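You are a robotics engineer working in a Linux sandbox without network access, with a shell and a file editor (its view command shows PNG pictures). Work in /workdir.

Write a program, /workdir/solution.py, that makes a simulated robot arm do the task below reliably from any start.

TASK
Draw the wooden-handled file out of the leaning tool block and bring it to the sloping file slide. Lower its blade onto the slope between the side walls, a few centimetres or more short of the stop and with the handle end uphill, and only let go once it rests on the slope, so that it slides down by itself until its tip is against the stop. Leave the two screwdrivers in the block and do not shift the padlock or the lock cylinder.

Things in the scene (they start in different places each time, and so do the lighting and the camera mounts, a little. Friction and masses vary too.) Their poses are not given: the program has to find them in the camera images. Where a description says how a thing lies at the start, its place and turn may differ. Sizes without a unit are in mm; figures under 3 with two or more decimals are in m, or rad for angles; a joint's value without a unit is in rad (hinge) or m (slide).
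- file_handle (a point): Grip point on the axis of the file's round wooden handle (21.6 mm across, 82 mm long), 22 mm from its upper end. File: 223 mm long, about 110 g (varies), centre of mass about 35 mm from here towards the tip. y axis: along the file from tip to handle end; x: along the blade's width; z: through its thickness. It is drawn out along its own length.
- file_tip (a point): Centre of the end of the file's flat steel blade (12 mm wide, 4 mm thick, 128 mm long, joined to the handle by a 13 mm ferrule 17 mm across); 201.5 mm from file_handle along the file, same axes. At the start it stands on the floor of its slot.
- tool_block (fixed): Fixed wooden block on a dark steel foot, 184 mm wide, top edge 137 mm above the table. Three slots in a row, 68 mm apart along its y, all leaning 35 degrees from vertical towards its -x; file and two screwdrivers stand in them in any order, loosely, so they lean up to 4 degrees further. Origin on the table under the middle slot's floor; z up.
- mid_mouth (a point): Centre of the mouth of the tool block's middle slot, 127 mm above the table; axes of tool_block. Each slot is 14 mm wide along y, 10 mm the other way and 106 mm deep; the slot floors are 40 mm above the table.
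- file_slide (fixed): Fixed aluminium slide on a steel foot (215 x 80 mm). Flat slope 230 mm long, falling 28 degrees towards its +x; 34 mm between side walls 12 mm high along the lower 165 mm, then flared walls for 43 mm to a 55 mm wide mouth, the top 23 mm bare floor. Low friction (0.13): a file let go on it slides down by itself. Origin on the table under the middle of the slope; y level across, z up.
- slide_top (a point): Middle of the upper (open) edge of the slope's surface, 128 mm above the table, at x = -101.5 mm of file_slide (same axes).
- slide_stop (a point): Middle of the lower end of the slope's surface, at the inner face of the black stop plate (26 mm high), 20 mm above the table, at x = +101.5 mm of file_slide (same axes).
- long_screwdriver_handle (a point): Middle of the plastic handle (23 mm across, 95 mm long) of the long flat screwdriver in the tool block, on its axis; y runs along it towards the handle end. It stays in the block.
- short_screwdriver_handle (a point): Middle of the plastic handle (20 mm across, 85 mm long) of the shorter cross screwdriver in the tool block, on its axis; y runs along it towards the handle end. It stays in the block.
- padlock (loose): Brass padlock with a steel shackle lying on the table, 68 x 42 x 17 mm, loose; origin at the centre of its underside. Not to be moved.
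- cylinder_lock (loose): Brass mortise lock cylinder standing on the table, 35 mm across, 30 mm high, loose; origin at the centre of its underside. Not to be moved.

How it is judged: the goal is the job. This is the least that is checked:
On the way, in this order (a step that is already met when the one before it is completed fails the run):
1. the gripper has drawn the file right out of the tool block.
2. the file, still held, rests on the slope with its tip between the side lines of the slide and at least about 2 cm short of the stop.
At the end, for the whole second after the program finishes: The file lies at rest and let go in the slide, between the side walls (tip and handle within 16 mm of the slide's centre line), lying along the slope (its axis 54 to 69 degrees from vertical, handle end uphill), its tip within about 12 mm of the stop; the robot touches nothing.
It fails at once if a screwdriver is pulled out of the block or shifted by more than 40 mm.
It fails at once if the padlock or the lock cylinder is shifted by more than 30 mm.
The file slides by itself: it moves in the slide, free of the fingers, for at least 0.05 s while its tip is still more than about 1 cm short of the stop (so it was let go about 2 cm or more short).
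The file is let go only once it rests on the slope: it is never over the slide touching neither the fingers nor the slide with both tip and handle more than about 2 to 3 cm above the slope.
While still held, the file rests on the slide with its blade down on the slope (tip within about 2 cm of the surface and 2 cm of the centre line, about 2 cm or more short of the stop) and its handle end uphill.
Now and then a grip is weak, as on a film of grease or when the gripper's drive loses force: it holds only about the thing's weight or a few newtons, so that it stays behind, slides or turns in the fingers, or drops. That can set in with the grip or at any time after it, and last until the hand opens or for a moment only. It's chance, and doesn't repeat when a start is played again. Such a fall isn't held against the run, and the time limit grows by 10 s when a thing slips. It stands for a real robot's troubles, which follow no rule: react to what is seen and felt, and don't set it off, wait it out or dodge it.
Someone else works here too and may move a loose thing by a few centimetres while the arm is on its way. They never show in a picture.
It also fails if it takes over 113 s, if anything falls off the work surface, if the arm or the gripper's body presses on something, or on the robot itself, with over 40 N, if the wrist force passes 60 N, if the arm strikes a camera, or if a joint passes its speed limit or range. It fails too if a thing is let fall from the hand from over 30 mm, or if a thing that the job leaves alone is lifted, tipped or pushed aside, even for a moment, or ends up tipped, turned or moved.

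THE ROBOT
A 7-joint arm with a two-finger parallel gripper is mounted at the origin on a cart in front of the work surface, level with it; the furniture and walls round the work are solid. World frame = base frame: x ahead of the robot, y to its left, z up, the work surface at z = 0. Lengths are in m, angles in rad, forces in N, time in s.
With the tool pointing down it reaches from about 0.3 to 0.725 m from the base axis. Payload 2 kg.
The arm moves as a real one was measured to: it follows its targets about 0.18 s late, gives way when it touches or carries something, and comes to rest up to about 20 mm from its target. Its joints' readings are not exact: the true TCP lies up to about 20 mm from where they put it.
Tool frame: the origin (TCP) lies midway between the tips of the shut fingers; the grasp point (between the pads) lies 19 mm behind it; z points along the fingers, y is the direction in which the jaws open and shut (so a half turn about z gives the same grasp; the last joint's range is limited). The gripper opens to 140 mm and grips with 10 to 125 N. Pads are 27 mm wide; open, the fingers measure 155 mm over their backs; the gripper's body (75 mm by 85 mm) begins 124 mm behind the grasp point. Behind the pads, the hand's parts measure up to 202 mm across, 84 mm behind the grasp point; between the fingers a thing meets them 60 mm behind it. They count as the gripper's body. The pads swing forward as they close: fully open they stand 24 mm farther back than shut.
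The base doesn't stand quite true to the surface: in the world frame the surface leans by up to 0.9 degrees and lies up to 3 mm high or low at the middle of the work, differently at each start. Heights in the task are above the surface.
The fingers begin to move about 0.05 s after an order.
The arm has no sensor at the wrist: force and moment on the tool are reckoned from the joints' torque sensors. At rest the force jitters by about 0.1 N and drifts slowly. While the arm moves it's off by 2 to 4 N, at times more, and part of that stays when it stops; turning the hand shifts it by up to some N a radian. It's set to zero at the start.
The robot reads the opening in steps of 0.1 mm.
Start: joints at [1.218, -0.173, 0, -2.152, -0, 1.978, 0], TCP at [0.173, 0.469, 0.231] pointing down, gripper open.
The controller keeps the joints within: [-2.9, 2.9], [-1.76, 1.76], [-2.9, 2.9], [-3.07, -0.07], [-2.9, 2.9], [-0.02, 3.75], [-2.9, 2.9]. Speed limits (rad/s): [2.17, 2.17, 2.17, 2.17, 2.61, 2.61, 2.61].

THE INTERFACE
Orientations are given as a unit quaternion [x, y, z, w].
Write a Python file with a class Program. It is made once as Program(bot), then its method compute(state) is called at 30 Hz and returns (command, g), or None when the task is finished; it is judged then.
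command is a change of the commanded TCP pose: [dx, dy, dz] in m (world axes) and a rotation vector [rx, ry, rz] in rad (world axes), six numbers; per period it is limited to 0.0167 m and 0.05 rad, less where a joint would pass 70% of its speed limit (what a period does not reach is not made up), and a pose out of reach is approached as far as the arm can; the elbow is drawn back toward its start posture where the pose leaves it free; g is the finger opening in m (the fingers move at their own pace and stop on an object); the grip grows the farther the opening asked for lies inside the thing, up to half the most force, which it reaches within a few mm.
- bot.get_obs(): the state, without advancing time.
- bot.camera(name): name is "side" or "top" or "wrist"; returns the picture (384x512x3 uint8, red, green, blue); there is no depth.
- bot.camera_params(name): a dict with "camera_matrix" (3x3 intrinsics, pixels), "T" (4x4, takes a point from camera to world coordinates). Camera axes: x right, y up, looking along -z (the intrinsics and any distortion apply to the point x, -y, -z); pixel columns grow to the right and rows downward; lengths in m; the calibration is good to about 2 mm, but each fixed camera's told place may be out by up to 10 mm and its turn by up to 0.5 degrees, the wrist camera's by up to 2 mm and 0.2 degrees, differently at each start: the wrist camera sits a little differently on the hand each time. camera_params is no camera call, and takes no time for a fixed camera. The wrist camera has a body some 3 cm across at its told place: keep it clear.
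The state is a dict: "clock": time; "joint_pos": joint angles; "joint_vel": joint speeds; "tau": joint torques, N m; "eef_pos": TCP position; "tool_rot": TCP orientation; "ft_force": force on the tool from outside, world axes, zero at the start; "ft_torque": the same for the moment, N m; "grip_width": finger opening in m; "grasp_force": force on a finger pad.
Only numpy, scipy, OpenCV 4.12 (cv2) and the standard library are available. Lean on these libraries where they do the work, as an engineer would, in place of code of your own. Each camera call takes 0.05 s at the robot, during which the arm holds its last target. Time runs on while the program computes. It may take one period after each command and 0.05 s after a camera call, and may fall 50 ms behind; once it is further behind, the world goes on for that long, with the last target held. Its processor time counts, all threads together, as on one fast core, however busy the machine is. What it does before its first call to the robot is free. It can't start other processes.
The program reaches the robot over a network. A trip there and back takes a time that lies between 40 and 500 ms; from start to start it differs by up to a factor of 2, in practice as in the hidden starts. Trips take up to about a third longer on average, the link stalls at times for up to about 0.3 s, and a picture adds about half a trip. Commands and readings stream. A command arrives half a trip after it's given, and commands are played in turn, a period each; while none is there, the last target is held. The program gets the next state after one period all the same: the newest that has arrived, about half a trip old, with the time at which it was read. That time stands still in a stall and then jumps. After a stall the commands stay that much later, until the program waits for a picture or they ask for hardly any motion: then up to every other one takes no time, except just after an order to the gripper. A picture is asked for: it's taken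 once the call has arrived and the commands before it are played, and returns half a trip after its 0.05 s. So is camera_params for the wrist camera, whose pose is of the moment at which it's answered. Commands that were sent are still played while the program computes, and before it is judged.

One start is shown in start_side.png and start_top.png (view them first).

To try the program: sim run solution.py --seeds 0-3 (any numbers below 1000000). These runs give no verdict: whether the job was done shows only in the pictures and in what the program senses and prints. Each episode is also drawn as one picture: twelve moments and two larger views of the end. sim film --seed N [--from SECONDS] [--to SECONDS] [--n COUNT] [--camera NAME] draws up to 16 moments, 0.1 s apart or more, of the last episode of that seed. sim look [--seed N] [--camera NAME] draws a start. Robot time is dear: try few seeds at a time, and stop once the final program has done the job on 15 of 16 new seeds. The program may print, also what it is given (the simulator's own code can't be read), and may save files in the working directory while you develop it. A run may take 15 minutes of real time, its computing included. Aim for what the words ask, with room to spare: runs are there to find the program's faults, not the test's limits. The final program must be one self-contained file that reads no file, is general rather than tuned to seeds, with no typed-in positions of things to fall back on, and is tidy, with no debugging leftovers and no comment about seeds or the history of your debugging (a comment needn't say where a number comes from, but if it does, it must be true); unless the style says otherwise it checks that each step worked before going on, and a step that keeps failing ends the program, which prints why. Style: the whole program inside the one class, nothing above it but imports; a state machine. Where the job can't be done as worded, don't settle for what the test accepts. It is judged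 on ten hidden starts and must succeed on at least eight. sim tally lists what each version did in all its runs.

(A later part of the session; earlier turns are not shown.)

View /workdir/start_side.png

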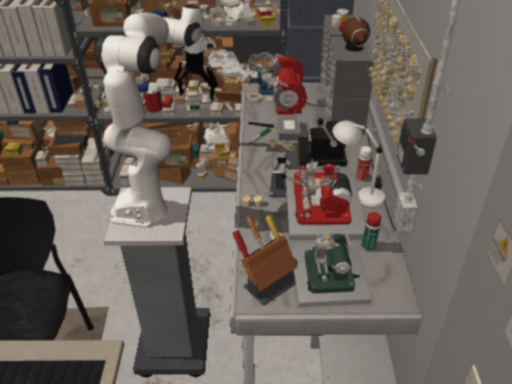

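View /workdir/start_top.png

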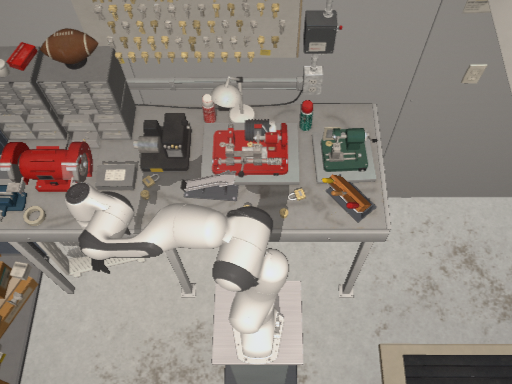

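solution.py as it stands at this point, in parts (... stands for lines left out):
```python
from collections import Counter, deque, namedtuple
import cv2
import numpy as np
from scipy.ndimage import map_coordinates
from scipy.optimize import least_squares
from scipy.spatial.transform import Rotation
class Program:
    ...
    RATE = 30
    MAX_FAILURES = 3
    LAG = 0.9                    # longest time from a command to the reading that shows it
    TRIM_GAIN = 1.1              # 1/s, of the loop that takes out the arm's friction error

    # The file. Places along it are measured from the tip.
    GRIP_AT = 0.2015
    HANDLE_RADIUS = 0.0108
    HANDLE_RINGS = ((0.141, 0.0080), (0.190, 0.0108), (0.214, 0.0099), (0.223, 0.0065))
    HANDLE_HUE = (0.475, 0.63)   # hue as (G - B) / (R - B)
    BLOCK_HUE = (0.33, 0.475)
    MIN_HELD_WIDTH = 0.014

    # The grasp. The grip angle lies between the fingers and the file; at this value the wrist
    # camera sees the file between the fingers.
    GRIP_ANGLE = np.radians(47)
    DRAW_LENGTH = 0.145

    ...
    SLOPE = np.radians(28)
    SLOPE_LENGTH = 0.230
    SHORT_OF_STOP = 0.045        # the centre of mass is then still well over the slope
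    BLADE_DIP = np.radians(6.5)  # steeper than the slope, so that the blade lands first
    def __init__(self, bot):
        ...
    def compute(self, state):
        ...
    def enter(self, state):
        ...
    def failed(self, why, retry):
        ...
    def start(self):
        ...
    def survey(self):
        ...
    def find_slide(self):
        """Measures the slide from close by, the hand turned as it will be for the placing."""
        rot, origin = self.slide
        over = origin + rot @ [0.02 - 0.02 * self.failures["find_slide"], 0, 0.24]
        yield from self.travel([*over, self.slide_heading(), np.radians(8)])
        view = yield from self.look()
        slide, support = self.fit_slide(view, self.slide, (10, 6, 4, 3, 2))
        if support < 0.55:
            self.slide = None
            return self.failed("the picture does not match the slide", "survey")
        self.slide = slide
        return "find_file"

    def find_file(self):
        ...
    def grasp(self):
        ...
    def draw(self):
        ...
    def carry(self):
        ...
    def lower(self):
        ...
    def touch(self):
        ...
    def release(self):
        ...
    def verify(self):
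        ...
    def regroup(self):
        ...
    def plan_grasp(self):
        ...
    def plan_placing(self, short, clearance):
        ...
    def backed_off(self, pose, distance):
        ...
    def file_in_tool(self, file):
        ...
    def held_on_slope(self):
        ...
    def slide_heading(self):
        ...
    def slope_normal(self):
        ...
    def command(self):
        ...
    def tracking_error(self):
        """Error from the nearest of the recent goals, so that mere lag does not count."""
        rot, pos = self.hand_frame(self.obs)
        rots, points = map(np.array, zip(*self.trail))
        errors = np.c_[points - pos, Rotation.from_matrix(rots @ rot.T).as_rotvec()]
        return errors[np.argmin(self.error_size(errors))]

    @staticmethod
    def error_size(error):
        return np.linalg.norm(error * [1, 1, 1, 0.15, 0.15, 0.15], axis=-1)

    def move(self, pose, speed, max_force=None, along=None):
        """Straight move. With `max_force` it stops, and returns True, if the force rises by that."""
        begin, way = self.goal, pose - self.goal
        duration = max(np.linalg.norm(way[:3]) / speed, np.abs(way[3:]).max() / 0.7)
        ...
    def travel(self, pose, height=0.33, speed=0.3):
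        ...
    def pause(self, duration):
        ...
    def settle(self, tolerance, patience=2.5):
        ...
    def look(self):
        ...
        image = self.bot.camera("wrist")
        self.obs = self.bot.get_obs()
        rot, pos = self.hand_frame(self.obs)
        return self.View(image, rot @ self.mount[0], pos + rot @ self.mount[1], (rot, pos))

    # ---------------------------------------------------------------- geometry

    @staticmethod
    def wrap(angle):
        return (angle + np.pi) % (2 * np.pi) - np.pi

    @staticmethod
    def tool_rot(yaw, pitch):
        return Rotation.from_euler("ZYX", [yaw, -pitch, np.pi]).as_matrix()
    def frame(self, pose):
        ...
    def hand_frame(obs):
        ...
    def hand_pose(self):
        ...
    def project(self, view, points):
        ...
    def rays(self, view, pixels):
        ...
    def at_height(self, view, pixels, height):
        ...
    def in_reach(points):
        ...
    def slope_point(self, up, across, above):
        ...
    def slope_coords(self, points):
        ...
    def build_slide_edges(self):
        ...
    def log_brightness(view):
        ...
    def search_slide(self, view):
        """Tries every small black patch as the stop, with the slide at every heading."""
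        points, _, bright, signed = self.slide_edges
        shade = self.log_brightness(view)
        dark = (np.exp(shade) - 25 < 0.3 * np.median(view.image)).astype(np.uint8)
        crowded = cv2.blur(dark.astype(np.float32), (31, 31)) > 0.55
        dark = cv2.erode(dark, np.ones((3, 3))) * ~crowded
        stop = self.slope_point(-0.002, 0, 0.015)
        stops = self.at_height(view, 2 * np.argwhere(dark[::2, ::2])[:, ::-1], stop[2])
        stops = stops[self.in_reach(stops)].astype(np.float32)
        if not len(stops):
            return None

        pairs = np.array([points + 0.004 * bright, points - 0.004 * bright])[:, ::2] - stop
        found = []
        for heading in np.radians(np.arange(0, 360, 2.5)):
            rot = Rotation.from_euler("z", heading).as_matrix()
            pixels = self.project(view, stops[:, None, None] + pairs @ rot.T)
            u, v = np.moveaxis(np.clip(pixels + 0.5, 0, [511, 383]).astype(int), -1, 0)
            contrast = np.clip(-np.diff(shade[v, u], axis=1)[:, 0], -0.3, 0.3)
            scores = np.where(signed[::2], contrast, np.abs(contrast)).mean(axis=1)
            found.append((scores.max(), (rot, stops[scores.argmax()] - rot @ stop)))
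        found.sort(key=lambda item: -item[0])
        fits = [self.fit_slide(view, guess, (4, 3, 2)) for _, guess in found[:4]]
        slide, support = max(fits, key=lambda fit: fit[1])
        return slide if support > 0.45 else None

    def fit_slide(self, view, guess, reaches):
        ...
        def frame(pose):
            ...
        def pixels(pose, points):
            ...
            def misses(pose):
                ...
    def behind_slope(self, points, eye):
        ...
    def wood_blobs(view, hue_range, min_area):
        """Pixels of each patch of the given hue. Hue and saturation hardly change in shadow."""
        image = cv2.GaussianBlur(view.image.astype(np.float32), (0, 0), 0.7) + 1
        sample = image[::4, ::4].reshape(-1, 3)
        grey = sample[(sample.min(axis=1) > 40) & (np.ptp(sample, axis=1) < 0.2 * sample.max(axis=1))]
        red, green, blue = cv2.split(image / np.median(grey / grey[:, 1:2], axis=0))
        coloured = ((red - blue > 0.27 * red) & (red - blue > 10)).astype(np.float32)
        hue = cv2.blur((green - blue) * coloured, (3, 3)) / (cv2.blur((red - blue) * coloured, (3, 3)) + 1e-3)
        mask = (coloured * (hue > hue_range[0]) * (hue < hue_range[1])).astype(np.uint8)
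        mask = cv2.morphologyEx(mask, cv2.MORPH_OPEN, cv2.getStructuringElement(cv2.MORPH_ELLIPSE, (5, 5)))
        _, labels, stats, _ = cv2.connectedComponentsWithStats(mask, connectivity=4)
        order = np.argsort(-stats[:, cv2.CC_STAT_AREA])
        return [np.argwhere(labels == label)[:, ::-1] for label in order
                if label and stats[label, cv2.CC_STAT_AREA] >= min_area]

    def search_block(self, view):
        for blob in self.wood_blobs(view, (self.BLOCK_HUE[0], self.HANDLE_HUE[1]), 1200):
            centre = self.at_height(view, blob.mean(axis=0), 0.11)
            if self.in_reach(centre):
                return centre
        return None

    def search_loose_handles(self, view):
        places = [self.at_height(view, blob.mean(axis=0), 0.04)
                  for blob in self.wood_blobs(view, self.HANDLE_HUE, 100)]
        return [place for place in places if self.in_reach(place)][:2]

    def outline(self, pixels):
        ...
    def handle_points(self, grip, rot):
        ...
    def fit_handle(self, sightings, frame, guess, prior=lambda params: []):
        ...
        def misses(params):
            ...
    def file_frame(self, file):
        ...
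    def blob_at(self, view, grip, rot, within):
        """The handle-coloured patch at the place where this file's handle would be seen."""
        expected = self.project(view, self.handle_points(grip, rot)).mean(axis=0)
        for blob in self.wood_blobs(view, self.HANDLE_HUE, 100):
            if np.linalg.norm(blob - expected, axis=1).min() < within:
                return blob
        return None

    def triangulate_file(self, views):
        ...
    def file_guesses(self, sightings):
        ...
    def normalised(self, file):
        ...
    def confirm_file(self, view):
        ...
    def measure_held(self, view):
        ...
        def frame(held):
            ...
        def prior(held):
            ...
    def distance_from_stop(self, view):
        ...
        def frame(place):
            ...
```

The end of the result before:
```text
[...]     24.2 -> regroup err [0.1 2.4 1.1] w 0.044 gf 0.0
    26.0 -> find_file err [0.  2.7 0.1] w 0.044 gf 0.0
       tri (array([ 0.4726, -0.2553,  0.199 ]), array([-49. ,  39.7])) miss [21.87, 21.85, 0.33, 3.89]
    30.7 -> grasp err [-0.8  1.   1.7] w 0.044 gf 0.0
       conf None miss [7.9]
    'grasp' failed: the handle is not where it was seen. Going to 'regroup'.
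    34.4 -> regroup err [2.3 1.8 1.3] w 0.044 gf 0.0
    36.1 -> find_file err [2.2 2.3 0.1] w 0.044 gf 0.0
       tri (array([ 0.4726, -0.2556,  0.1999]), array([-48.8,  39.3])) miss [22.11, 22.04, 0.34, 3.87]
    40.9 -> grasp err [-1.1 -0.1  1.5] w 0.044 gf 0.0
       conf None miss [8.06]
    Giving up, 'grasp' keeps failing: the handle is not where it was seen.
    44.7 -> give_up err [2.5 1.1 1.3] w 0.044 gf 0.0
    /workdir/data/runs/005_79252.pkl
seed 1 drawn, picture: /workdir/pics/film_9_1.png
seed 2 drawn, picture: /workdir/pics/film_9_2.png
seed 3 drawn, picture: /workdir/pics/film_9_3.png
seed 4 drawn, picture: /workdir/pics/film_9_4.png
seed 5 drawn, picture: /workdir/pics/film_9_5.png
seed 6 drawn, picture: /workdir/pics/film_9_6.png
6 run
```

```bash
cd /workdir; python3 -c "
from dev.show import *
rows=[];hs=[]
for n,i in ((1,0),(1,1),(2,0),(2,1),(3,4),(5,4),(6,4),(4,4)):
  d,P=load(n);v=P.View(*d['V'][i][2]);im=v.image[...,::-1].copy()
  for b in P.wood_blobs(v,P.HANDLE_HUE,100): cv2.polylines(im,[cv2.convexHull(b.astype(np.int32))],True,(0,255,0),1)
  rows.append(im)
  if i==4:
    im=cv2.GaussianBlur(v.image.astype(np.float32),(0,0),0.7)+1
    r,g,b=cv2.split(im);sat=(r-b)/r; hue=(g-b)/np.maximum(r-b,1)
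    x=cv2.applyColorMap(np.clip((hue-.3)/.4*255,0,255).astype(np.uint8),cv2.COLORMAP_JET);x[sat<.25]=0
    hs.append(cv2.resize(x[180:308,190:318],None,fx=4,fy=4,interpolation=0))
  if n<3: print(n,i,P.search_block(v),P.search_slide(v))
cv2.imwrite('m.png',np.vstack([np.hstack(rows[:4]),np.hstack(rows[4:]),np.hstack(hs)]))
"
```

View /workdir/m.png

```text
1 0 [ 0.4698 -0.3382  0.11  ] None
1 1 [ 0.5047 -0.2947  0.11  ] None
2 0 [ 0.4877 -0.3737  0.11  ] (array([[-0.5632,  0.8262, -0.0127],
       [-0.8259, -0.5622,  0.0429],
       [ 0.0283,  0.0347,  0.999 ]]), array([ 0.4861, -0.3859,  0.0049]))
2 1 [ 0.5082 -0.3643  0.11  ] None
```

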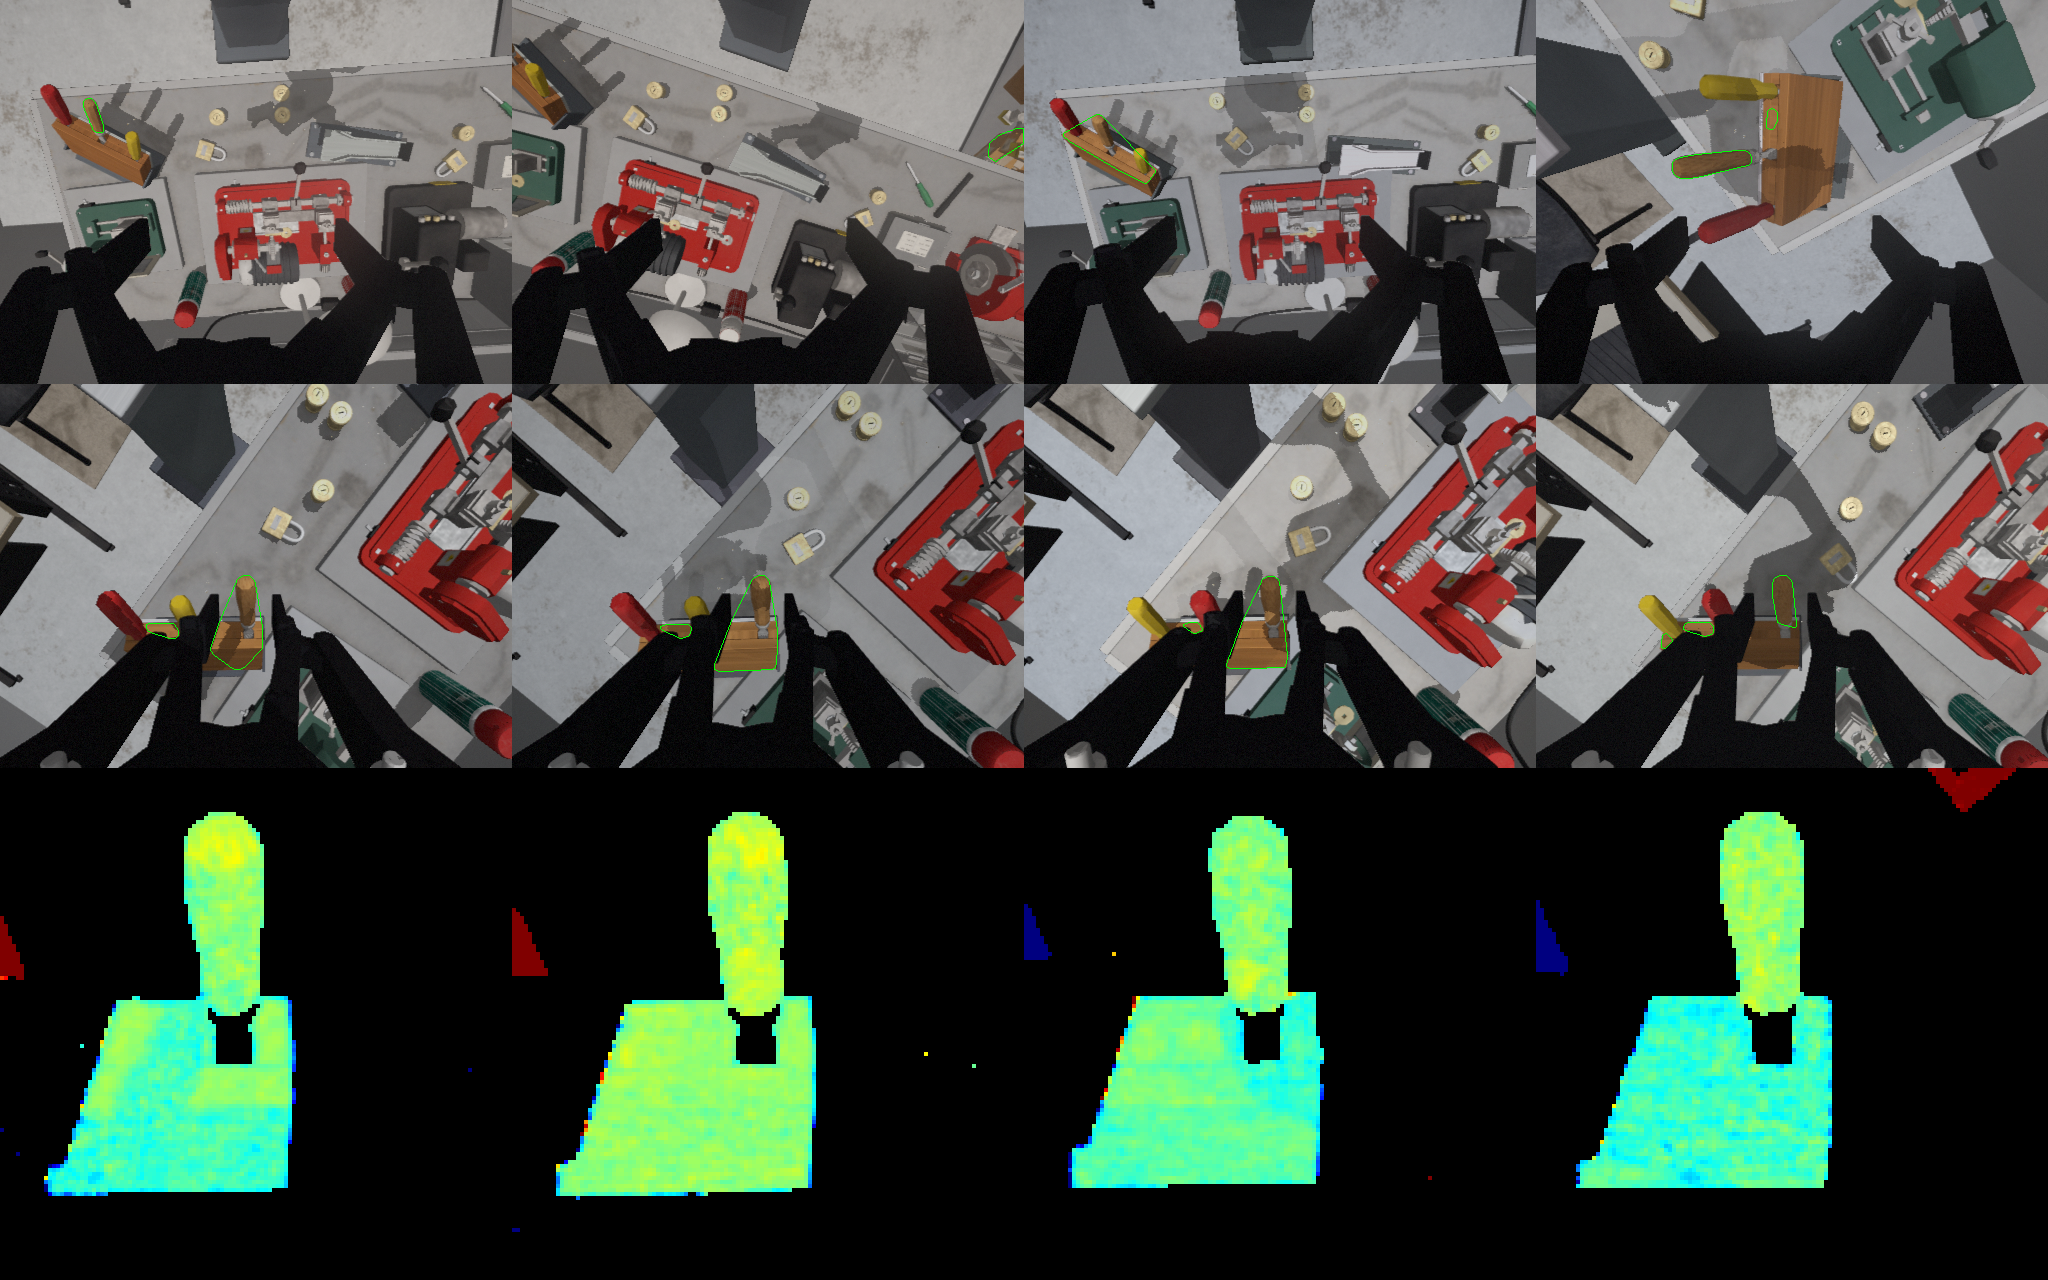

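```bash
cd /workdir; python3 - <<'E'
s=open('solution.py').read()
s=s.replace("< 0.3 * np.median(view.image)","< 0.5 * np.median(view.image)").replace("(31, 31)) > 0.55","(31, 31)) > 0.65").replace("found[:4]","found[:8]").replace("support > 0.45","support > 0.6").replace("support < 0.55","support < 0.6")
s=s.replace('''    HANDLE_HUE = (0.475, 0.63)   # hue as (G - B) / (R - B)
    BLOCK_HUE = (0.33, 0.475)
''','''    WOOD_HUE = (0.33, 0.65)      # hue as (G - B) / (R - B); brass and yellow lie above, red below
''')
s=s.replace("    @staticmethod\n    def wood_blobs(view, hue_range, min_area):","    def wood_blobs(self, view, min_area):").replace("hue_range[","self.WOOD_HUE[").replace("of the given hue","of wood colour")
s=s.replace("(self.BLOCK_HUE[0], self.HANDLE_HUE[1]), ","").replace("self.HANDLE_HUE, ","")
open('solution.py','w').write(s)
E
sed -i 's/P.HANDLE_HUE,//' dev/show.py
cat > dev/t1.py <<'E'
from dev.show import *
from scipy.optimize import least_squares
import time
S=[]
for n in range(7):
  d,P=load(n)
  for s,t,v,k in d['V']:
    v=P.View(*v)
    if s=='survey':
      t=time.time();o=P.search_slide(v);print(n,o and (o[1],P.fit_slide(v,o,(2,))[1]),round(time.time()-t,2),[len(b) for b in P.wood_blobs(v,100)])
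    if s=='verify':
      P.slide,q=P.fit_slide(v,k['slide'],(6,4,3,2));print('verify',q,(P.slide[1]-k['slide'][1])*1e3,P.distance_from_stop(v))
      rot,o=P.slide;b=P.blob_at(v,o+rot@P.slope_point(.2,0,.01),rot@P.tool_rot(0,np.pi/2-P.SLOPE),20)
      X=P.rays(v,b)@rot;e=P.slope_coords((v.pos-o)@rot);dd=P.slope_coords((v.pos-o)@rot+X)-e;Y=e+dd*((.0105-e[2])/dd[:,2:])
      print('  s range',Y[:,0].min(),Y[:,0].max());px=np.linalg.norm(Y[1]-Y[0])
      print('  ',[(int(a*1e3),round(float(np.ptp(Y[abs(Y[:,0]-a)<.002,1])+px)*500,1)) for a in np.arange(.142,.222,.006)])
E
python3 -m dev.t1
```

```text
0 (array([0.5454, 0.1946, 0.0094]), np.float64(0.925531914893617)) 0.49 [2641]
verify 0.872093023255814 [ 1.6235  1.3635 -4.9256] -0.0041851730207061455
  s range 0.1343713917253902 0.22249919755958947
   [(142, 8.2), (148, 8.9), (154, 8.8), (160, 8.0), (166, 7.9), (172, 8.5), (178, 8.4), (184, 9.0), (190, 9.5), (196, 9.4), (202, 9.9), (208, 9.8), (214, 9.1), (220, 7.8)]
1 (array([0.5284, 0.1882, 0.0032]), np.float64(0.9468085106382979)) 0.25 [3163]
1 (array([0.5289, 0.1937, 0.0124]), np.float64(0.9651162790697675)) 0.49 [1336, 522, 418]
1 (array([ 0.5254,  0.1848, -0.0054]), np.float64(0.8947368421052632)) 0.2 [2959]
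2 (array([0.5514, 0.1756, 0.0035]), np.float64(0.8817204301075269)) 0.51 [2791]
2 (array([0.5512, 0.1746, 0.0057]), np.float64(0.8924731182795699)) 0.5 [2827]
2 (array([0.5511, 0.1744, 0.0062]), np.float64(0.8602150537634409)) 0.43 [2851]
3 (array([0.5506, 0.2295, 0.0064]), np.float64(0.8494623655913979)) 0.62 [2350]
4 (array([0.5111, 0.1983, 0.0039]), np.float64(0.9787234042553191)) 0.57 [2709]
verify 0.9302325581395349 [ 1.2325  0.7533 -2.1584] -0.00396646964609676
  s range 0.13474515542941978 0.22213137026700716
   [(142, 8.1), (148, 8.6), (154, 8.6), (160, 8.5), (166, 8.4), (172, 8.3), (178, 8.9), (184, 10.0), (190, 9.9), (196, 9.8), (202, 10.3), (208, 10.2), (214, 8.9), (220, 8.2)]
5 (array([0.5298, 0.2368, 0.0069]), np.float64(0.8924731182795699)) 0.61 [2490]
6 (array([0.5424, 0.2095, 0.0027]), np.float64(0.9130434782608695)) 0.57 [2389]
verify 0.9080459770114943 [ 1.5255  0.5804 -1.6213] -0.004062612834965201
  s range 0.13497232630260453 0.22277874044729912
   [(142, 8.8), (148, 8.7), (154, 8.7), (160, 7.9), (166, 8.5), (172, 9.0), (178, 9.0), (184, 9.5), (190, 9.4), (196, 9.3), (202, 9.2), (208, 9.1), (214, 9.0), (220, 8.3)]
```

```bash
cd /workdir; cat > dev/t2.py <<'E'
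from dev.show import *
from scipy.optimize import least_squares
items=[];x0=[.138,.0085,.19,.010,.212,.0098,.007]
for n in (0,3,4,5,6):
  d,P=load(n);V=[(s,P.View(*v),k) for s,t,v,k in d['V']]
  ff=[v for s,v,k in V if s=='find_file'][:2];f,sg=P.triangulate_file(ff);print(n,f)
  if f is None: continue
  items.append((P,'tri',sg,len(x0),n));x0+=list(f)+[0,0]
  for s,v,k in V:
    if s=='verify':
      sl,q=P.fit_slide(v,k['slide'],(6,4,3,2));rot,o=sl;b=P.blob_at(v,o+rot@P.slope_point(.2,0,.01),rot@P.tool_rot(0,np.pi/2-P.SLOPE),20)
      items.append((P,'ver',[(v,b)],len(x0),sl));x0+=[0,0]
    if s=='lower':
      r,p=v.hand;h=k['held'];b=P.blob_at(v,p+r@h[:3],r@R.from_euler('y',h[3]).as_matrix(),20)
      items.append((P,'held',[(v,b)],len(x0),n));x0+=list(h)
def res(x,sep=False):
  out=[]
  for P,kind,sg,i,e in items:
    P.HANDLE_RINGS=((x[0],x[1]),(x[2],x[3]),(x[4],x[5]),(.223,x[6]))
    if kind=='tri': fr=P.file_frame(x[i:i+5])
    elif kind=='ver': fr=e[1]+e[0]@P.slope_point(.2015,x[i],.0102),e[0]@P.tool_rot(x[i+1],np.pi/2-P.SLOPE)
    else: r,p=sg[0][0].hand;fr=p+r@x[i:i+3],r@R.from_euler('y',x[i+3]).as_matrix()
    pts=P.handle_points(*fr);o=[]
    for j,(v,b) in enumerate(sg): o.append(P.outline(P.project(v,pts)+((j-.5)*x[i+5:i+7]*1e3 if kind=='tri' else 0))-P.outline(b)-.35)
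    out.append(np.concatenate(o))
  return out if sep else np.concatenate(out)
r=least_squares(res,np.array(x0),x_scale=.001,loss='soft_l1',f_scale=.5,max_nfev=40);print(r.x[:7])
for (P,kind,sg,i,e),o in zip(items,res(r.x,True)): print(kind,r.x[i:i+{'tri':7,'ver':2,'held':4}[kind]],np.abs(o).mean().round(2))
E
python3 -m dev.t2
```

```text
0 [ 0.4694 -0.254   0.1962 -0.7538  0.6966]
3 [ 0.4724 -0.2569  0.1915 -0.9498  0.6892]
4 [ 0.4539 -0.2332  0.1909 -0.8957  0.7114]
5 [ 0.4725 -0.255   0.1978 -0.856   0.6892]
6 [ 0.4876 -0.2246  0.1899 -0.8781  0.7043]
[ 0.1414  0.0086  0.2124  0.0095  0.2179  0.0083 -0.    ]
tri [ 0.4682 -0.2548  0.2063 -0.7568  0.7    -0.0031 -0.0004] 0.23
held [-0.0099 -0.0021 -0.0446  0.7393] 0.28
ver [-0.0048 -0.0087] 0.18
tri [ 0.4712 -0.2565  0.1975 -0.959   0.7055 -0.0016  0.0004] 0.19
tri [ 0.4525 -0.2336  0.2    -0.8988  0.7188 -0.0026 -0.0001] 0.25
held [-0.011  -0.0017 -0.0464  0.7221] 0.39
ver [ 0.0001 -0.0471] 0.18
tri [ 0.4712 -0.2551  0.2053 -0.8611  0.701  -0.0021  0.0002] 0.25
tri [ 0.4862 -0.2257  0.2016 -0.8783  0.6981 -0.0035 -0.0002] 0.18
held [-0.0142 -0.0022 -0.0456  0.7185] 0.35
ver [-0.0024 -0.0205] 0.16
```

```bash
cd /workdir; cat > dev/t3.py <<'E'
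from dev.show import *
import sys
ims=[]
for n in sys.argv[1:]:
  d,P=load(n)
  for s,t,v,k in d['V']:
    if s=='touch':
      v=P.View(*v);P.slide=k['slide'];P.held=k['held'];P.sense=k['sense'];P.measure_held(v);rot,o=P.slide
      im=cv2.resize(v.image[200:340,215:285,::-1],None,fx=6,fy=6,interpolation=cv2.INTER_CUBIC);im=np.clip(255*(im/255.)**.7,0,255).astype(np.uint8)
      def dot(X,c):
        u=(P.project(v,X)-[215,200]+.5)*6;cv2.circle(im,tuple(u.astype(int).tolist()),3,c,-1)
      for a in (0,.02,.04,.06):
        for y in (-.017,.017): dot(o+rot@P.slope_point(a,y,0),(0,0,255))
      r,p=v.hand;dot(p+r@(P.held[:3]+.2015*np.array([np.sin(P.held[3]),0,np.cos(P.held[3])])),(0,255,0));cv2.putText(im,n,(5,30),0,1,(0,255,255),2)
      ims.append(im)
while len(ims)>5 and len(ims)%5: ims.append(0*ims[0])
cv2.imwrite('m.png',np.vstack([np.hstack(ims[i:i+5]) for i in range(0,len(ims),5)]))
E
python3 -m dev.t3 0 4 6
sed -i 's/x0=\[.138,.0085,.19,.010,.212,.0098,.007\]/x0=[.140,.0085,.195,.0105,.214,.0098,.006,.35]/; s/-P.outline(b)-.35)/-P.outline(b)-x[7])/; s/print(r.x\[:7\])/print(r.x[:8])/; s/    out.append(np.concatenate(o))/    if kind=="held": o.append([(x[i+2]+.025)\/.001])\n    out.append(np.concatenate(o))/' dev/t2.py; python3 -m dev.t2;  python3 -c "
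from dev.show import *
trace(4,['touch','release'],5)"
```

View /workdir/m.png

```text
0 [ 0.4694 -0.254   0.1962 -0.7538  0.6966]
3 [ 0.4724 -0.2569  0.1915 -0.9498  0.6892]
4 [ 0.4539 -0.2332  0.1909 -0.8957  0.7114]
5 [ 0.4725 -0.255   0.1978 -0.856   0.6892]
6 [ 0.4876 -0.2246  0.1899 -0.8781  0.7043]
[0.1401 0.0109 0.2139 0.0117 0.2195 0.0099 0.0045 2.2552]
tri [ 0.4682 -0.2543  0.2035 -0.7548  0.7007 -0.0022 -0.0004] 0.23
held [-0.0027 -0.0012 -0.0251  0.7746] 0.27
ver [-0.0048 -0.0089] 0.19
tri [ 0.4713 -0.256   0.195  -0.9584  0.7076 -0.0008  0.0004] 0.2
tri [ 0.4526 -0.2331  0.1974 -0.8977  0.7206 -0.0019 -0.    ] 0.26
held [-0.0033 -0.0007 -0.025   0.7622] 0.46
ver [ 0.0001 -0.0469] 0.2
tri [ 0.4714 -0.2546  0.2023 -0.8595  0.7024 -0.0011  0.0003] 0.26
tri [ 0.4863 -0.2251  0.1988 -0.877   0.7003 -0.0027 -0.0002] 0.2
held [-0.0072 -0.0013 -0.0251  0.7565] 0.35
ver [-0.0025 -0.0203] 0.17
touch 49.56 [478. 119. 165.] [ 4.  -0.6 -0.8] [ 0.1 -0.4  0.3] trim [13.  3.  4.] F [-0.7 -0.1 -2.1] [-0.55  0.18  0.02] 19.2 61
touch 49.73 [479. 120. 162.] [ 3.6 -1.4  1.7] [-0.  -0.3  0.3] trim [13.  3.  4.] F [-0.7 -0.  -2. ] [-0.54  0.19  0.02] 19.2 61
touch 49.9 [479. 121. 158.] [ 2.9 -2.8  6.2] [-0.2 -0.3  0.3] trim [13.  3.  4.] F [-0.7 -0.  -2. ] [-0.55  0.19  0.03] 19.2 61
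touch 50.06 [480. 122. 155.] [ 2.6 -3.6  8.8] [-0.2 -0.3  0.3] trim [13.  3.  4.] F [-0.7 -0.1 -2. ] [-0.56  0.18  0.02] 19.2 61
touch 50.23 [480. 122. 155.] [ 2.5 -3.7  9. ] [-0.2 -0.3  0.3] trim [13.  3.  4.] F [-0.7  0.  -1.9] [-0.54  0.19  0.02] 19.2 61
touch 50.4 [480. 122. 155.] [ 2.2 -3.4  8.2] [-0.2 -0.2  0.3] trim [13.  3.  4.] F [-0.5 -0.2 -1.8] [-0.55  0.17  0.01] 19.2 61
touch 50.56 [480. 122. 155.] [ 1.9 -2.3  5.7] [-0.1  0.   0.2] trim [13.  3.  4.] F [-0.2 -0.8 -1.5] [-0.58  0.14 -0.02] 19.2 61
touch 50.73 [480. 122. 155.] [ 3.  -1.1  1.9] [-0.1  0.1  0.1] trim [13.  3.  3.] F [-0.3 -0.5 -2.2] [-0.59  0.15 -0.01] 19.2 61
touch 50.9 [480. 122. 155.] [ 3.3 -0.7 -0.2] [-0.1  0.2  0.1] trim [12.  3.  3.] F [-0.7 -0.3 -2.7] [-0.59  0.18  0.02] 19.2 61
touch 51.07 [480. 122. 155.] [ 3.3 -0.6 -0.4] [-0.1  0.2  0.1] trim [11.  3.  4.] F [-0.5 -0.4 -2.4] [-0.59  0.17  0.01] 19.2 61
touch 51.23 [480. 122. 155.] [ 3.3 -0.6 -0.4] [-0.1  0.2  0.1] trim [11.  3.  4.] F [-0.6 -0.4 -2.3] [-0.59  0.17  0.02] 19.2 61
touch 51.4 [480. 122. 155.] [ 3.3 -0.5 -0.4] [-0.1  0.2  0.1] trim [10.  3.  4.] F [-0.7 -0.3 -2.5] [-0.59  0.18  0.02] 19.2 61
touch 51.56 [480. 122. 155.] [ 3.2 -0.2 -0.4] [-0.1  0.2  0.1] trim [10.  3.  4.] F [-0.6 -0.1 -2.7] [-0.6   0.17  0.02] 19.2 61
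touch 51.73 [480. 122. 155.] [ 3.3  0.  -0.4] [-0.1  0.2  0.1] trim [9. 3. 4.] F [-1.  -0.5 -2.9] [-0.63  0.2   0.03] 19.2 61
touch 51.9 [480. 122. 155.] [ 3.3  0.2 -0.4] [-0.   0.2  0.1] trim [8. 3. 4.] F [-0.9 -0.5 -3.1] [-0.63  0.2   0.03] 19.2 61
touch 52.06 [480. 122. 155.] [ 3.3  0.4 -0.3] [-0.   0.2  0.1] trim [8. 3. 4.] F [-0.7 -0.3 -3. ] [-0.62  0.2   0.01] 19.2 61
touch 52.23 [480. 122. 155.] [ 3.4  0.6 -0.3] [-0.   0.2  0.1] trim [7. 3. 4.] F [-0.8 -0.4 -3.2] [-0.64  0.2   0.02] 19.2 61
touch 52.4 [480. 122. 155.] [ 3.4  0.8 -0.3] [-0.   0.2  0.1] trim [7. 3. 4.] F [-0.9 -0.4 -3.3] [-0.63  0.2   0.03] 19.2 61
touch 52.57 [480. 122. 155.] [ 3.4  0.9 -0.2] [-0.   0.2  0.1] trim [6. 3. 4.] F [-1.  -0.2 -3.2] [-0.63  0.21  0.04] 19.2 61
touch 52.73 [480. 122. 155.] [ 3.5  0.9 -0.2] [-0.   0.2  0.1] trim [5. 3. 4.] F [-1.1 -0.4 -3.1] [-0.63  0.22  0.04] 19.2 61
touch 52.88 [480. 122. 155.] [ 3.5  1.  -0.2] [-0.   0.2  0.1] trim [5. 3. 4.] F [-1.1 -0.6 -3.2] [-0.65  0.22  0.03] 19.2 61
touch 53.04 [480. 122. 155.] [ 3.5  1.  -0.2] [-0.   0.2  0.1] trim [4. 2. 4.] F [-1.1 -0.5 -3.1] [-0.64  0.22  0.03] 19.2 61
touch 53.23 [480. 122. 155.] [ 3.4  0.9 -0.4] [-0.   0.2  0.1] trim [3. 2. 4.] F [-1.  -0.6 -3.2] [-0.65  0.21  0.03] 19.2 61
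touch 53.4 [480. 122. 155.] [ 3.2  0.8 -0.9] [-0.   0.2  0.1] trim [3. 2. 4.] F [-1.   0.1 -2.9] [-0.6   0.21  0.04] 19.2 61
touch 53.57 [480. 122. 155.] [ 2.9  0.7 -1.3] [-0.   0.2  0.1] trim [2. 2. 5.] F [-0.9 -0.3 -3.6] [-0.65  0.21  0.03] 19.2 61
touch 53.73 [480. 122. 154.] [ 2.8  0.9 -1.1] [-0.   0.2  0.1] trim [2. 2. 5.] F [-1.1 -0.4 -3.1] [-0.63  0.22  0.04] 19.2 61
touch 53.89 [480. 121. 153.] [2.6 1.6 0.2] [-0.   0.2  0. ] trim [1. 2. 5.] F [-1.  -0.4 -3.5] [-0.65  0.22  0.04] 19.2 61
touch 54.06 [479. 120. 151.] [2.2 2.4 1.9] [-0.   0.2  0. ] trim [1. 1. 5.] F [-1.2 -0.6 -2.7] [-0.61  0.21  0.04] 19.2 61
touch 54.23 [479. 119. 149.] [1.8 3.3 4. ] [-0.   0.1  0. ] trim [1. 1. 5.] F [-0.9 -1.  -2.6] [-0.64  0.19  0.01] 19.2 61
touch 54.4 [479. 118. 148.] [1.4 4.  5.8] [-0.   0.1  0. ] trim [0. 1. 5.] F [-0.8 -1.  -1.9] [-0.6   0.18  0.01] 19.2 61
touch 54.56 [479. 117. 146.] [1.  4.2 6.7] [-0.   0.1 -0.1] trim [0. 1. 5.] F [-0.5 -0.8 -2.1] [-0.6   0.17  0.01] 19.2 61
touch 54.73 [479. 116. 144.] [0.5 4.2 6.9] [-0.   0.  -0.2] trim [0. 1. 5.] F [-0.5 -0.6 -1.4] [-0.56  0.17  0.01] 19.2 61
touch 54.9 [479. 115. 142.] [0.  4.1 6.8] [-0.1  0.  -0.3] trim [0. 1. 6.] F [-1.1 -1.3 -2.3] [-0.63  0.22  0.03] 19.2 61
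touch 55.07 [478. 114. 141.] [-0.3  4.1  6.9] [-0.1  0.  -0.4] trim [1. 1. 6.] F [-1.4 -1.2 -2.3] [-0.63  0.23  0.04] 19.2 61
touch 55.23 [478. 113. 139.] [-0.6  4.1  7.1] [-0.1  0.  -0.6] trim [1. 1. 6.] F [-0.4 -0.5 -2.4] [-0.6   0.18  0.  ] 19.2 61
touch 55.4 [478. 113. 137.] [-0.9  4.2  7.4] [-0.1  0.  -0.7] trim [1. 1. 6.] F [-1.  -1.2 -2.1] [-0.62  0.21  0.01] 19.2 61
touch 55.57 [478. 112. 135.] [-1.1  4.3  7.8] [-0.1 -0.  -0.8] trim [1. 1. 6.] F [-1.9 -1.3 -2.1] [-0.62  0.26  0.05] 19.2 61
touch 55.73 [478. 111. 133.] [-1.4  4.4  8.3] [-0.1 -0.  -0.8] trim [2. 1. 6.] F [-1.8 -1.5 -1.2] [-0.55  0.22  0.05] 19.2 61
touch 55.89 [477. 110. 132.] [-1.1  5.   9.3] [-0.  -0.1 -0.8] trim [2. 1. 6.] F [-1.8 -0.9 -0.7] [-0.4   0.21  0.06] 19.2 61
touch 56.07 [477. 109. 130.] [-0.8  5.6 10.3] [ 0.1 -0.2 -0.6] trim [3. 0. 5.] F [-1.5 -1.  -0.4] [-0.31  0.18  0.05] 19.2 61
touch 56.23 [477. 108. 128.] [-0.5  6.2 11.4] [ 0.2 -0.3 -0.5] trim [3. 0. 5.] F [-1.5 -1.2 -1.1] [-0.29  0.19  0.05] 19.2 61
touch 56.38 [477. 107. 126.] [-0.2  6.7 12.6] [ 0.3 -0.4 -0.4] trim [ 3. -0.  5.] F [-0.8 -1.7 -1.9] [-0.29  0.16  0.01] 19.2 61
touch 56.57 [477. 106. 125.] [ 0.1  6.8 13. ] [ 0.4 -0.5 -0.2] trim [ 3. -0.  4.] F [-0.7 -1.4 -1.2] [-0.17  0.12  0.  ] 19.2 61
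touch 56.73 [477. 106. 125.] [ 0.2  6.5 12.7] [ 0.5 -0.6 -0.1] trim [ 3. -1.  3.] F [-0.1 -0.9 -0.7] [-0.03  0.06 -0.01] 19.2 61
touch 56.9 [477. 106. 125.] [ 0.2  6.1 12. ] [ 0.5 -0.7 -0. ] trim [ 3. -2.  2.] F [ 0.  -1.2 -0.6] [ 0.08  0.03 -0.01] 19.2 61
touch 57.07 [477. 106. 125.] [ 0.2  5.7 11.4] [ 0.6 -0.8  0.1] trim [ 3. -2.  0.] F [-0.1 -1.4  0.1] [ 0.22  0.02 -0.01] 19.2 61
touch 57.23 [477. 106. 125.] [ 0.3  5.2 10.7] [ 0.7 -0.8  0.1] trim [ 3. -3. -1.] F [ 0.2 -0.6  1. ] [ 0.4 -0.   0. ] 19.2 61
touch 57.38 [477. 106. 125.] [ 0.4  4.9 10.2] [ 0.7 -0.8  0.2] trim [ 3. -4. -3.] F [ 0.2 -0.3  0.9] [ 0.51 -0.02  0.02] 19.2 61
touch 57.57 [477. 106. 125.] [0.5 4.8 9.7] [ 0.7 -0.8  0.2] trim [ 3. -4. -4.] F [ 0.5 -0.2  1.8] [ 0.68 -0.07  0.01] 19.2 61
touch 57.73 [477. 106. 125.] [0.7 4.6 9.2] [ 0.7 -0.8  0.1] trim [ 3. -4. -4.] F [ 0.6 -0.3  2.2] [ 0.82 -0.11  0.01] 19.2 61
touch 57.89 [477. 106. 125.] [0.8 4.4 8.6] [ 0.7 -0.7  0.1] trim [ 3. -4. -4.] F [ 0.8 -0.4  2.8] [ 0.96 -0.15 -0.01] 19.2 61
touch 58.07 [477. 106. 125.] [1.  4.2 7.8] [ 0.7 -0.7  0. ] trim [ 3. -4. -4.] F [ 0.7 -0.4  3.4] [ 1.17 -0.18  0.01] 19.2 61
release 59.07 [477. 106. 125.] [1.  3.9 6.2] [ 0.7 -0.6  0. ] trim [ 3. -4. -4.] F [-0.8  0.3  4.9] [1.26 0.06 0.1 ] 19.2 63
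release 59.22 [477. 106. 125.] [1.  3.9 6.2] [ 0.7 -0.6  0. ] trim [ 3. -4. -4.] F [-0.8  0.3  4.8] [1.26 0.05 0.1 ] 19.2 63
release 59.4 [477. 106. 125.] [1.  3.9 6.2] [ 0.7 -0.6  0. ] trim [ 3. -4. -4.] F [-0.8  0.2  4.8] [1.25 0.05 0.11] 19.2 63
release 59.57 [477. 106. 125.] [0.9 3.8 6. ] [ 0.7 -0.6  0. ] trim [ 3. -4. -4.] F [-1.1 -0.4  0.8] [-0.23  0.35 -0.  ] 25.1 1
release 59.71 [477. 106. 125.] [0.2 1.7 4. ] [ 0.6 -0.4 -0.1] trim [ 3. -4. -4.] F [-0.7  0.6  6.2] [0.25 0.21 0.09] 45.0 3
release 59.9 [477. 106. 125.] [0.4 0.9 4. ] [ 0.6 -0.4 -0.2] trim [ 3. -4. -4.] F [-1.   0.4  3.3] [-0.    0.16  0.07] 45.0 2
release 60.06 [477. 106. 129.] [0.4 0.9 0.5] [ 0.6 -0.4 -0.2] trim [ 3. -4. -4.] F [-0.9  0.4  3.3] [-0.    0.15  0.07] 45.0 2
release 60.23 [477. 106. 141.] [  0.4   0.9 -11.6] [ 0.6 -0.4 -0.2] trim [ 3. -4. -4.] F [-0.9  0.5  3.3] [-0.    0.15  0.07] 45.0 2
release 60.4 [477. 106. 158.] [  0.4   0.9 -28.9] [ 0.6 -0.4 -0.2] trim [ 3. -4. -4.] F [-0.9  0.5  3.2] [-0.01  0.16  0.07] 45.0 2
release 60.54 [477. 106. 175.] [  0.4   0.9 -46.2] [ 0.6 -0.4 -0.2] trim [ 3. -4. -4.] F [-0.9  0.5  3.2] [0.01 0.15 0.07] 45.0 2
release 60.73 [477. 106. 193.] [  0.4   0.8 -63.5] [ 0.6 -0.4 -0.2] trim [ 3. -4. -4.] F [-0.9  0.7  3.2] [0.04 0.14 0.07] 45.0 2
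release 60.89 [477. 106. 208.] [  1.    0.5 -78.3] [ 0.6 -0.4 -0.2] trim [ 3. -4. -4.] F [-0.7 -0.1 -1.1] [-0.49  0.2   0.02] 45.0 0
release 61.07 [477. 106. 215.] [  4.5  -0.9 -79.1] [ 0.6 -0.7 -0.1] trim [ 3. -4. -4.] F [-0.6 -0.6 -1.8] [-0.56  0.19  0.01] 45.0 0
```

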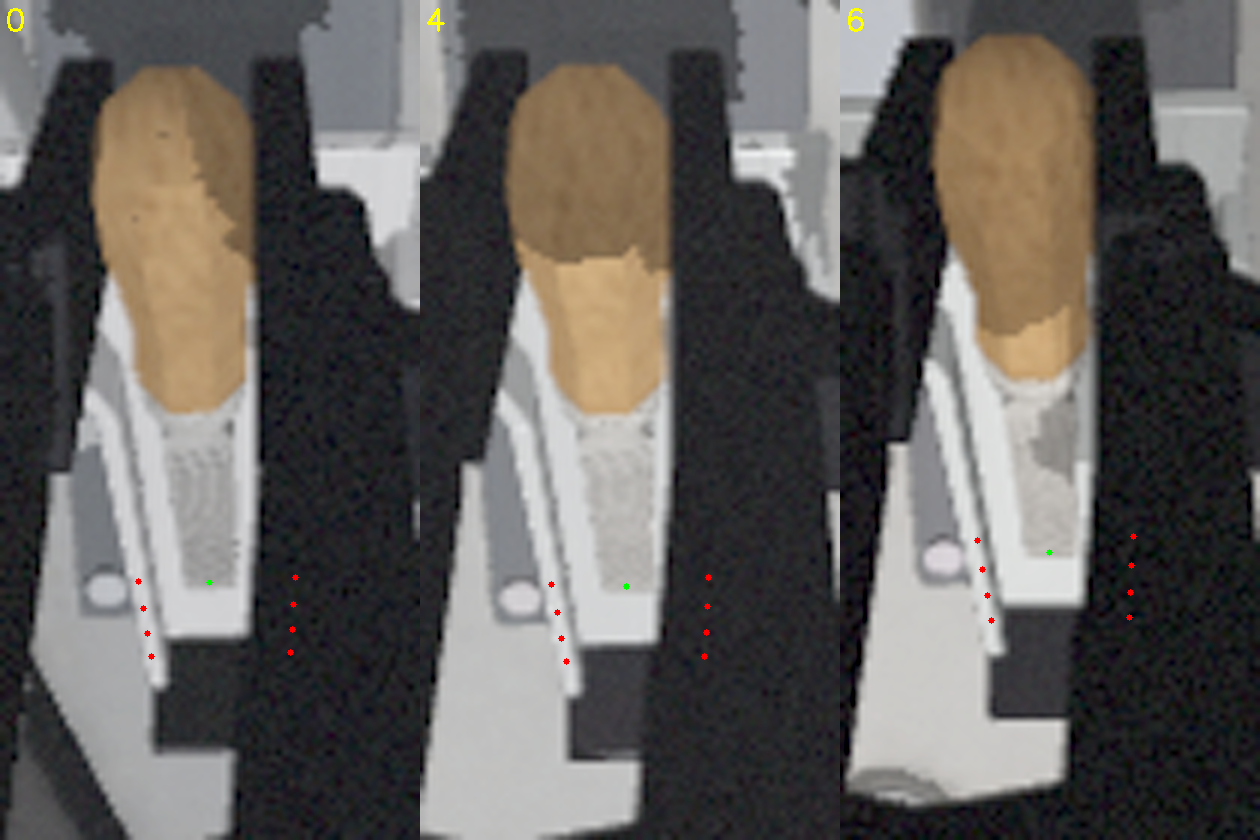

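```bash
cd /workdir; python3 - <<'E'
s=open('solution.py').read()
s=s.replace('''        return [np.argwhere(labels == label)[:, ::-1] for label in order''','''        inside = red - blue > 0.5 * cv2.dilate(red - blue, np.ones((5, 5)))
        return [np.argwhere((labels == label) & inside)[:, ::-1] for label in order''')
open('solution.py','w').write(s)
E
sed -i 's/-P.outline(b)-x\[7\])/-P.outline(b)-.35)/; /if kind=="held": o.append/d' dev/t2.py; python3 -m dev.t2
python3 -c "
from dev.show import *
for n in (0,4,6):
  d,P=load(n);L=[l for l in d['L'] if l[0] in('lower',)]
  F=np.array([l[1]['ft_force'] for l in L]);T=np.array([l[1]['ft_torque'] for l in L]);Z=np.array([P.hand_frame(l[1])[0][:,2] for l in L])
  A=np.cross(Z,F);A-=A.mean(0);T-=T.mean(0);k=(A*T).sum()/(A*A).sum();print(k,(T-k*A).std(0),T.std(0))
  L=[l for l in d['L'] if l[0] in('lower','touch','release')][::6];o=[]
  for l in L:
    r,p=P.hand_frame(l[1]);o.append((l[0][0],int(p[2]*1e3),round(float((l[1]['ft_torque']-k*np.cross(r[:,2],l[1]['ft_force']))@r[:,1]),2)))
  print(o)
"
```

```text
0 [ 0.4693 -0.254   0.1961 -0.7535  0.6972]
3 [ 0.4724 -0.2569  0.1914 -0.9495  0.6885]
4 [ 0.4539 -0.2332  0.1909 -0.8991  0.7078]
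5 [ 0.4724 -0.255   0.1979 -0.8544  0.6884]
6 [ 0.4878 -0.2248  0.1902 -0.8774  0.6976]
[0.1413 0.0085 0.2111 0.0095 0.218  0.0082 0.     1.2455]
tri [ 0.4682 -0.2548  0.2064 -0.7567  0.7017 -0.0031 -0.0004] 0.22
held [-0.0072 -0.0017 -0.0363  0.768 ] 0.28
ver [-0.0047 -0.0051] 0.21
tri [ 0.4712 -0.2565  0.1975 -0.9582  0.7062 -0.0016  0.0003] 0.17
tri [ 0.4525 -0.2334  0.1992 -0.9036  0.7202 -0.0023 -0.    ] 0.23
held [-0.0091 -0.0015 -0.0406  0.7414] 0.29
ver [ 0.0001 -0.0469] 0.16
tri [ 0.4712 -0.2547  0.204  -0.8622  0.7086 -0.0016  0.0003] 0.23
tri [ 0.4863 -0.2257  0.2013 -0.8796  0.6954 -0.0033 -0.    ] 0.17
held [-0.0104 -0.0017 -0.0335  0.758 ] 0.3
ver [-0.0023 -0.0227] 0.16
0.1567950691219873 [0.044  0.0439 0.0448] [0.1836 0.1442 0.0397]
[('l', 373, -0.42), ('l', 373, -0.43), ('l', 373, -0.43), ('l', 373, -0.43), ('l', 363, -0.41), ('l', 340, -0.41), ('l', 316, -0.47), ('l', 294, -0.49), ('l', 272, -0.48), ('l', 249, -0.47), ('l', 228, -0.52), ('l', 208, -0.52), ('l', 187, -0.54), ('l', 169, -0.52), ('l', 161, -0.53), ('l', 161, -0.53), ('l', 161, -0.53), ('l', 161, -0.53), ('l', 161, -0.53), ('l', 163, -0.53), ('l', 163, -0.54), ('l', 164, -0.55), ('l', 165, -0.54), ('t', 165, -0.54), ('t', 165, -0.55), ('t', 165, -0.54), ('t', 164, -0.53), ('t', 161, -0.53), ('t', 158, -0.55), ('t', 157, -0.54), ('t', 157, -0.54), ('t', 157, -0.55), ('t', 157, -0.54), ('t', 157, -0.54), ('t', 157, -0.54), ('t', 156, -0.55), ('t', 155, -0.54), ('t', 153, -0.54), ('t', 151, -0.54), ('t', 149, -0.51), ('t', 146, -0.52), ('t', 144, -0.53), ('t', 142, -0.53), ('t', 140, -0.35), ('t', 139, -0.26), ('t', 138, -0.13), ('t', 137, 0.04), ('t', 137, 0.05), ('t', 137, 0.1), ('t', 137, 0.18), ('r', 137, 0.21), ('r', 137, 0.22), ('r', 136, -0.46), ('r', 134, -0.35), ('r', 134, -0.36), ('r', 134, -0.37), ('r', 134, -0.36), ('r', 134, -0.37), ('r', 134, -0.37), ('r', 138, -0.49), ('r', 155, -0.52)]
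0.06363734993283003 [0.0254 0.033  0.0348] [0.0696 0.0393 0.0433]
[('l', 366, -0.48), ('l', 368, -0.48), ('l', 368, -0.49), ('l', 368, -0.49), ('l', 366, -0.5), ('l', 354, -0.51), ('l', 331, -0.48), ('l', 309, -0.51), ('l', 286, -0.51), ('l', 264, -0.55), ('l', 243, -0.52), ('l', 223, -0.56), ('l', 203, -0.56), ('l', 184, -0.58), ('l', 168, -0.59), ('l', 165, -0.52), ('l', 165, -0.53), ('l', 165, -0.53), ('l', 164, -0.54), ('l', 163, -0.54), ('l', 163, -0.54), ('l', 163, -0.57), ('l', 163, -0.58), ('l', 163, -0.56), ('l', 164, -0.57), ('t', 164, -0.54), ('t', 164, -0.54), ('t', 164, -0.54), ('t', 164, -0.54), ('t', 163, -0.54), ('t', 159, -0.54), ('t', 155, -0.56), ('t', 154, -0.56), ('t', 154, -0.56), ('t', 154, -0.56), ('t', 154, -0.58), ('t', 154, -0.58), ('t', 154, -0.59), ('t', 154, -0.59), ('t', 154, -0.6), ('t', 154, -0.59), ('t', 154, -0.59), ('t', 154, -0.59), ('t', 154, -0.59), ('t', 154, -0.59), ('t', 153, -0.59), ('t', 153, -0.59), ('t', 153, -0.58), ('t', 153, -0.56), ('t', 153, -0.53), ('t', 152, -0.52), ('t', 149, -0.53), ('t', 147, -0.56), ('t', 145, -0.56), ('t', 144, -0.54), ('t', 142, -0.51), ('t', 141, -0.38), ('t', 140, -0.29), ('t', 139, -0.22), ('t', 138, -0.16), ('t', 138, -0.04), ('t', 137, 0.07), ('t', 136, 0.25), ('t', 135, 0.4), ('t', 135, 0.54), ('t', 134, 0.71), ('t', 134, 0.87), ('t', 133, 1.11), ('r', 131, 1.13), ('r', 131, 1.13), ('r', 131, 1.13), ('r', 129, -0.14), ('r', 129, -0.08), ('r', 129, -0.1), ('r', 129, -0.1), ('r', 129, -0.1), ('r', 129, -0.09), ('r', 129, -0.46), ('r', 135, -0.52)]
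0.3236890355154179 [0.0887 0.1517 0.1251] [0.2091 0.242  0.112 ]
[('l', 363, -0.5), ('l', 365, -0.43), ('l', 365, -0.45), ('l', 365, -0.46), ('l', 364, -0.61), ('l', 350, -0.68), ('l', 328, -0.74), ('l', 306, -0.47), ('l', 283, -0.87), ('l', 261, -0.75), ('l', 240, -0.37), ('l', 228, -0.5), ('l', 198, -0.57), ('l', 178, -0.32), ('l', 170, -0.64), ('l', 161, -0.53), ('l', 160, -0.56), ('l', 160, -0.56), ('l', 159, -0.56), ('l', 158, -0.63), ('l', 158, -0.63), ('l', 159, -0.61), ('l', 159, -0.61), ('l', 160, -0.54), ('l', 161, -0.67), ('l', 162, -0.58), ('t', 162, -0.6), ('t', 162, -0.51), ('t', 162, -0.5), ('t', 162, -0.51), ('t', 162, -0.52), ('t', 159, -0.61), ('t', 155, -0.71), ('t', 154, -0.63), ('t', 154, -0.69), ('t', 154, -0.65), ('t', 154, -0.58), ('t', 154, -0.6), ('t', 154, -0.62), ('t', 154, -0.63), ('t', 154, -0.6), ('t', 154, -0.59), ('t', 154, -0.6), ('t', 153, -0.56), ('t', 152, -0.55), ('t', 151, -0.64), ('t', 151, -0.61), ('t', 150, -0.6), ('t', 151, -0.66), ('t', 151, -0.64), ('t', 152, -0.7), ('t', 151, -0.6), ('t', 150, -0.62), ('t', 148, -0.54), ('t', 146, -0.61), ('t', 144, -0.69), ('t', 143, -0.74), ('t', 141, -0.77), ('t', 140, -0.68), ('t', 140, -0.63), ('t', 139, -0.5), ('t', 138, -0.44), ('t', 137, -0.4), ('t', 136, -0.33), ('t', 134, 0.01), ('t', 134, -0.09), ('r', 134, -0.06), ('r', 134, -0.05), ('r', 134, -0.06), ('r', 133, -0.62), ('r', 132, -0.64), ('r', 132, -0.63), ('r', 132, -0.63), ('r', 132, -0.66), ('r', 132, -0.67), ('r', 132, -0.69), ('r', 137, -0.35)]
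```

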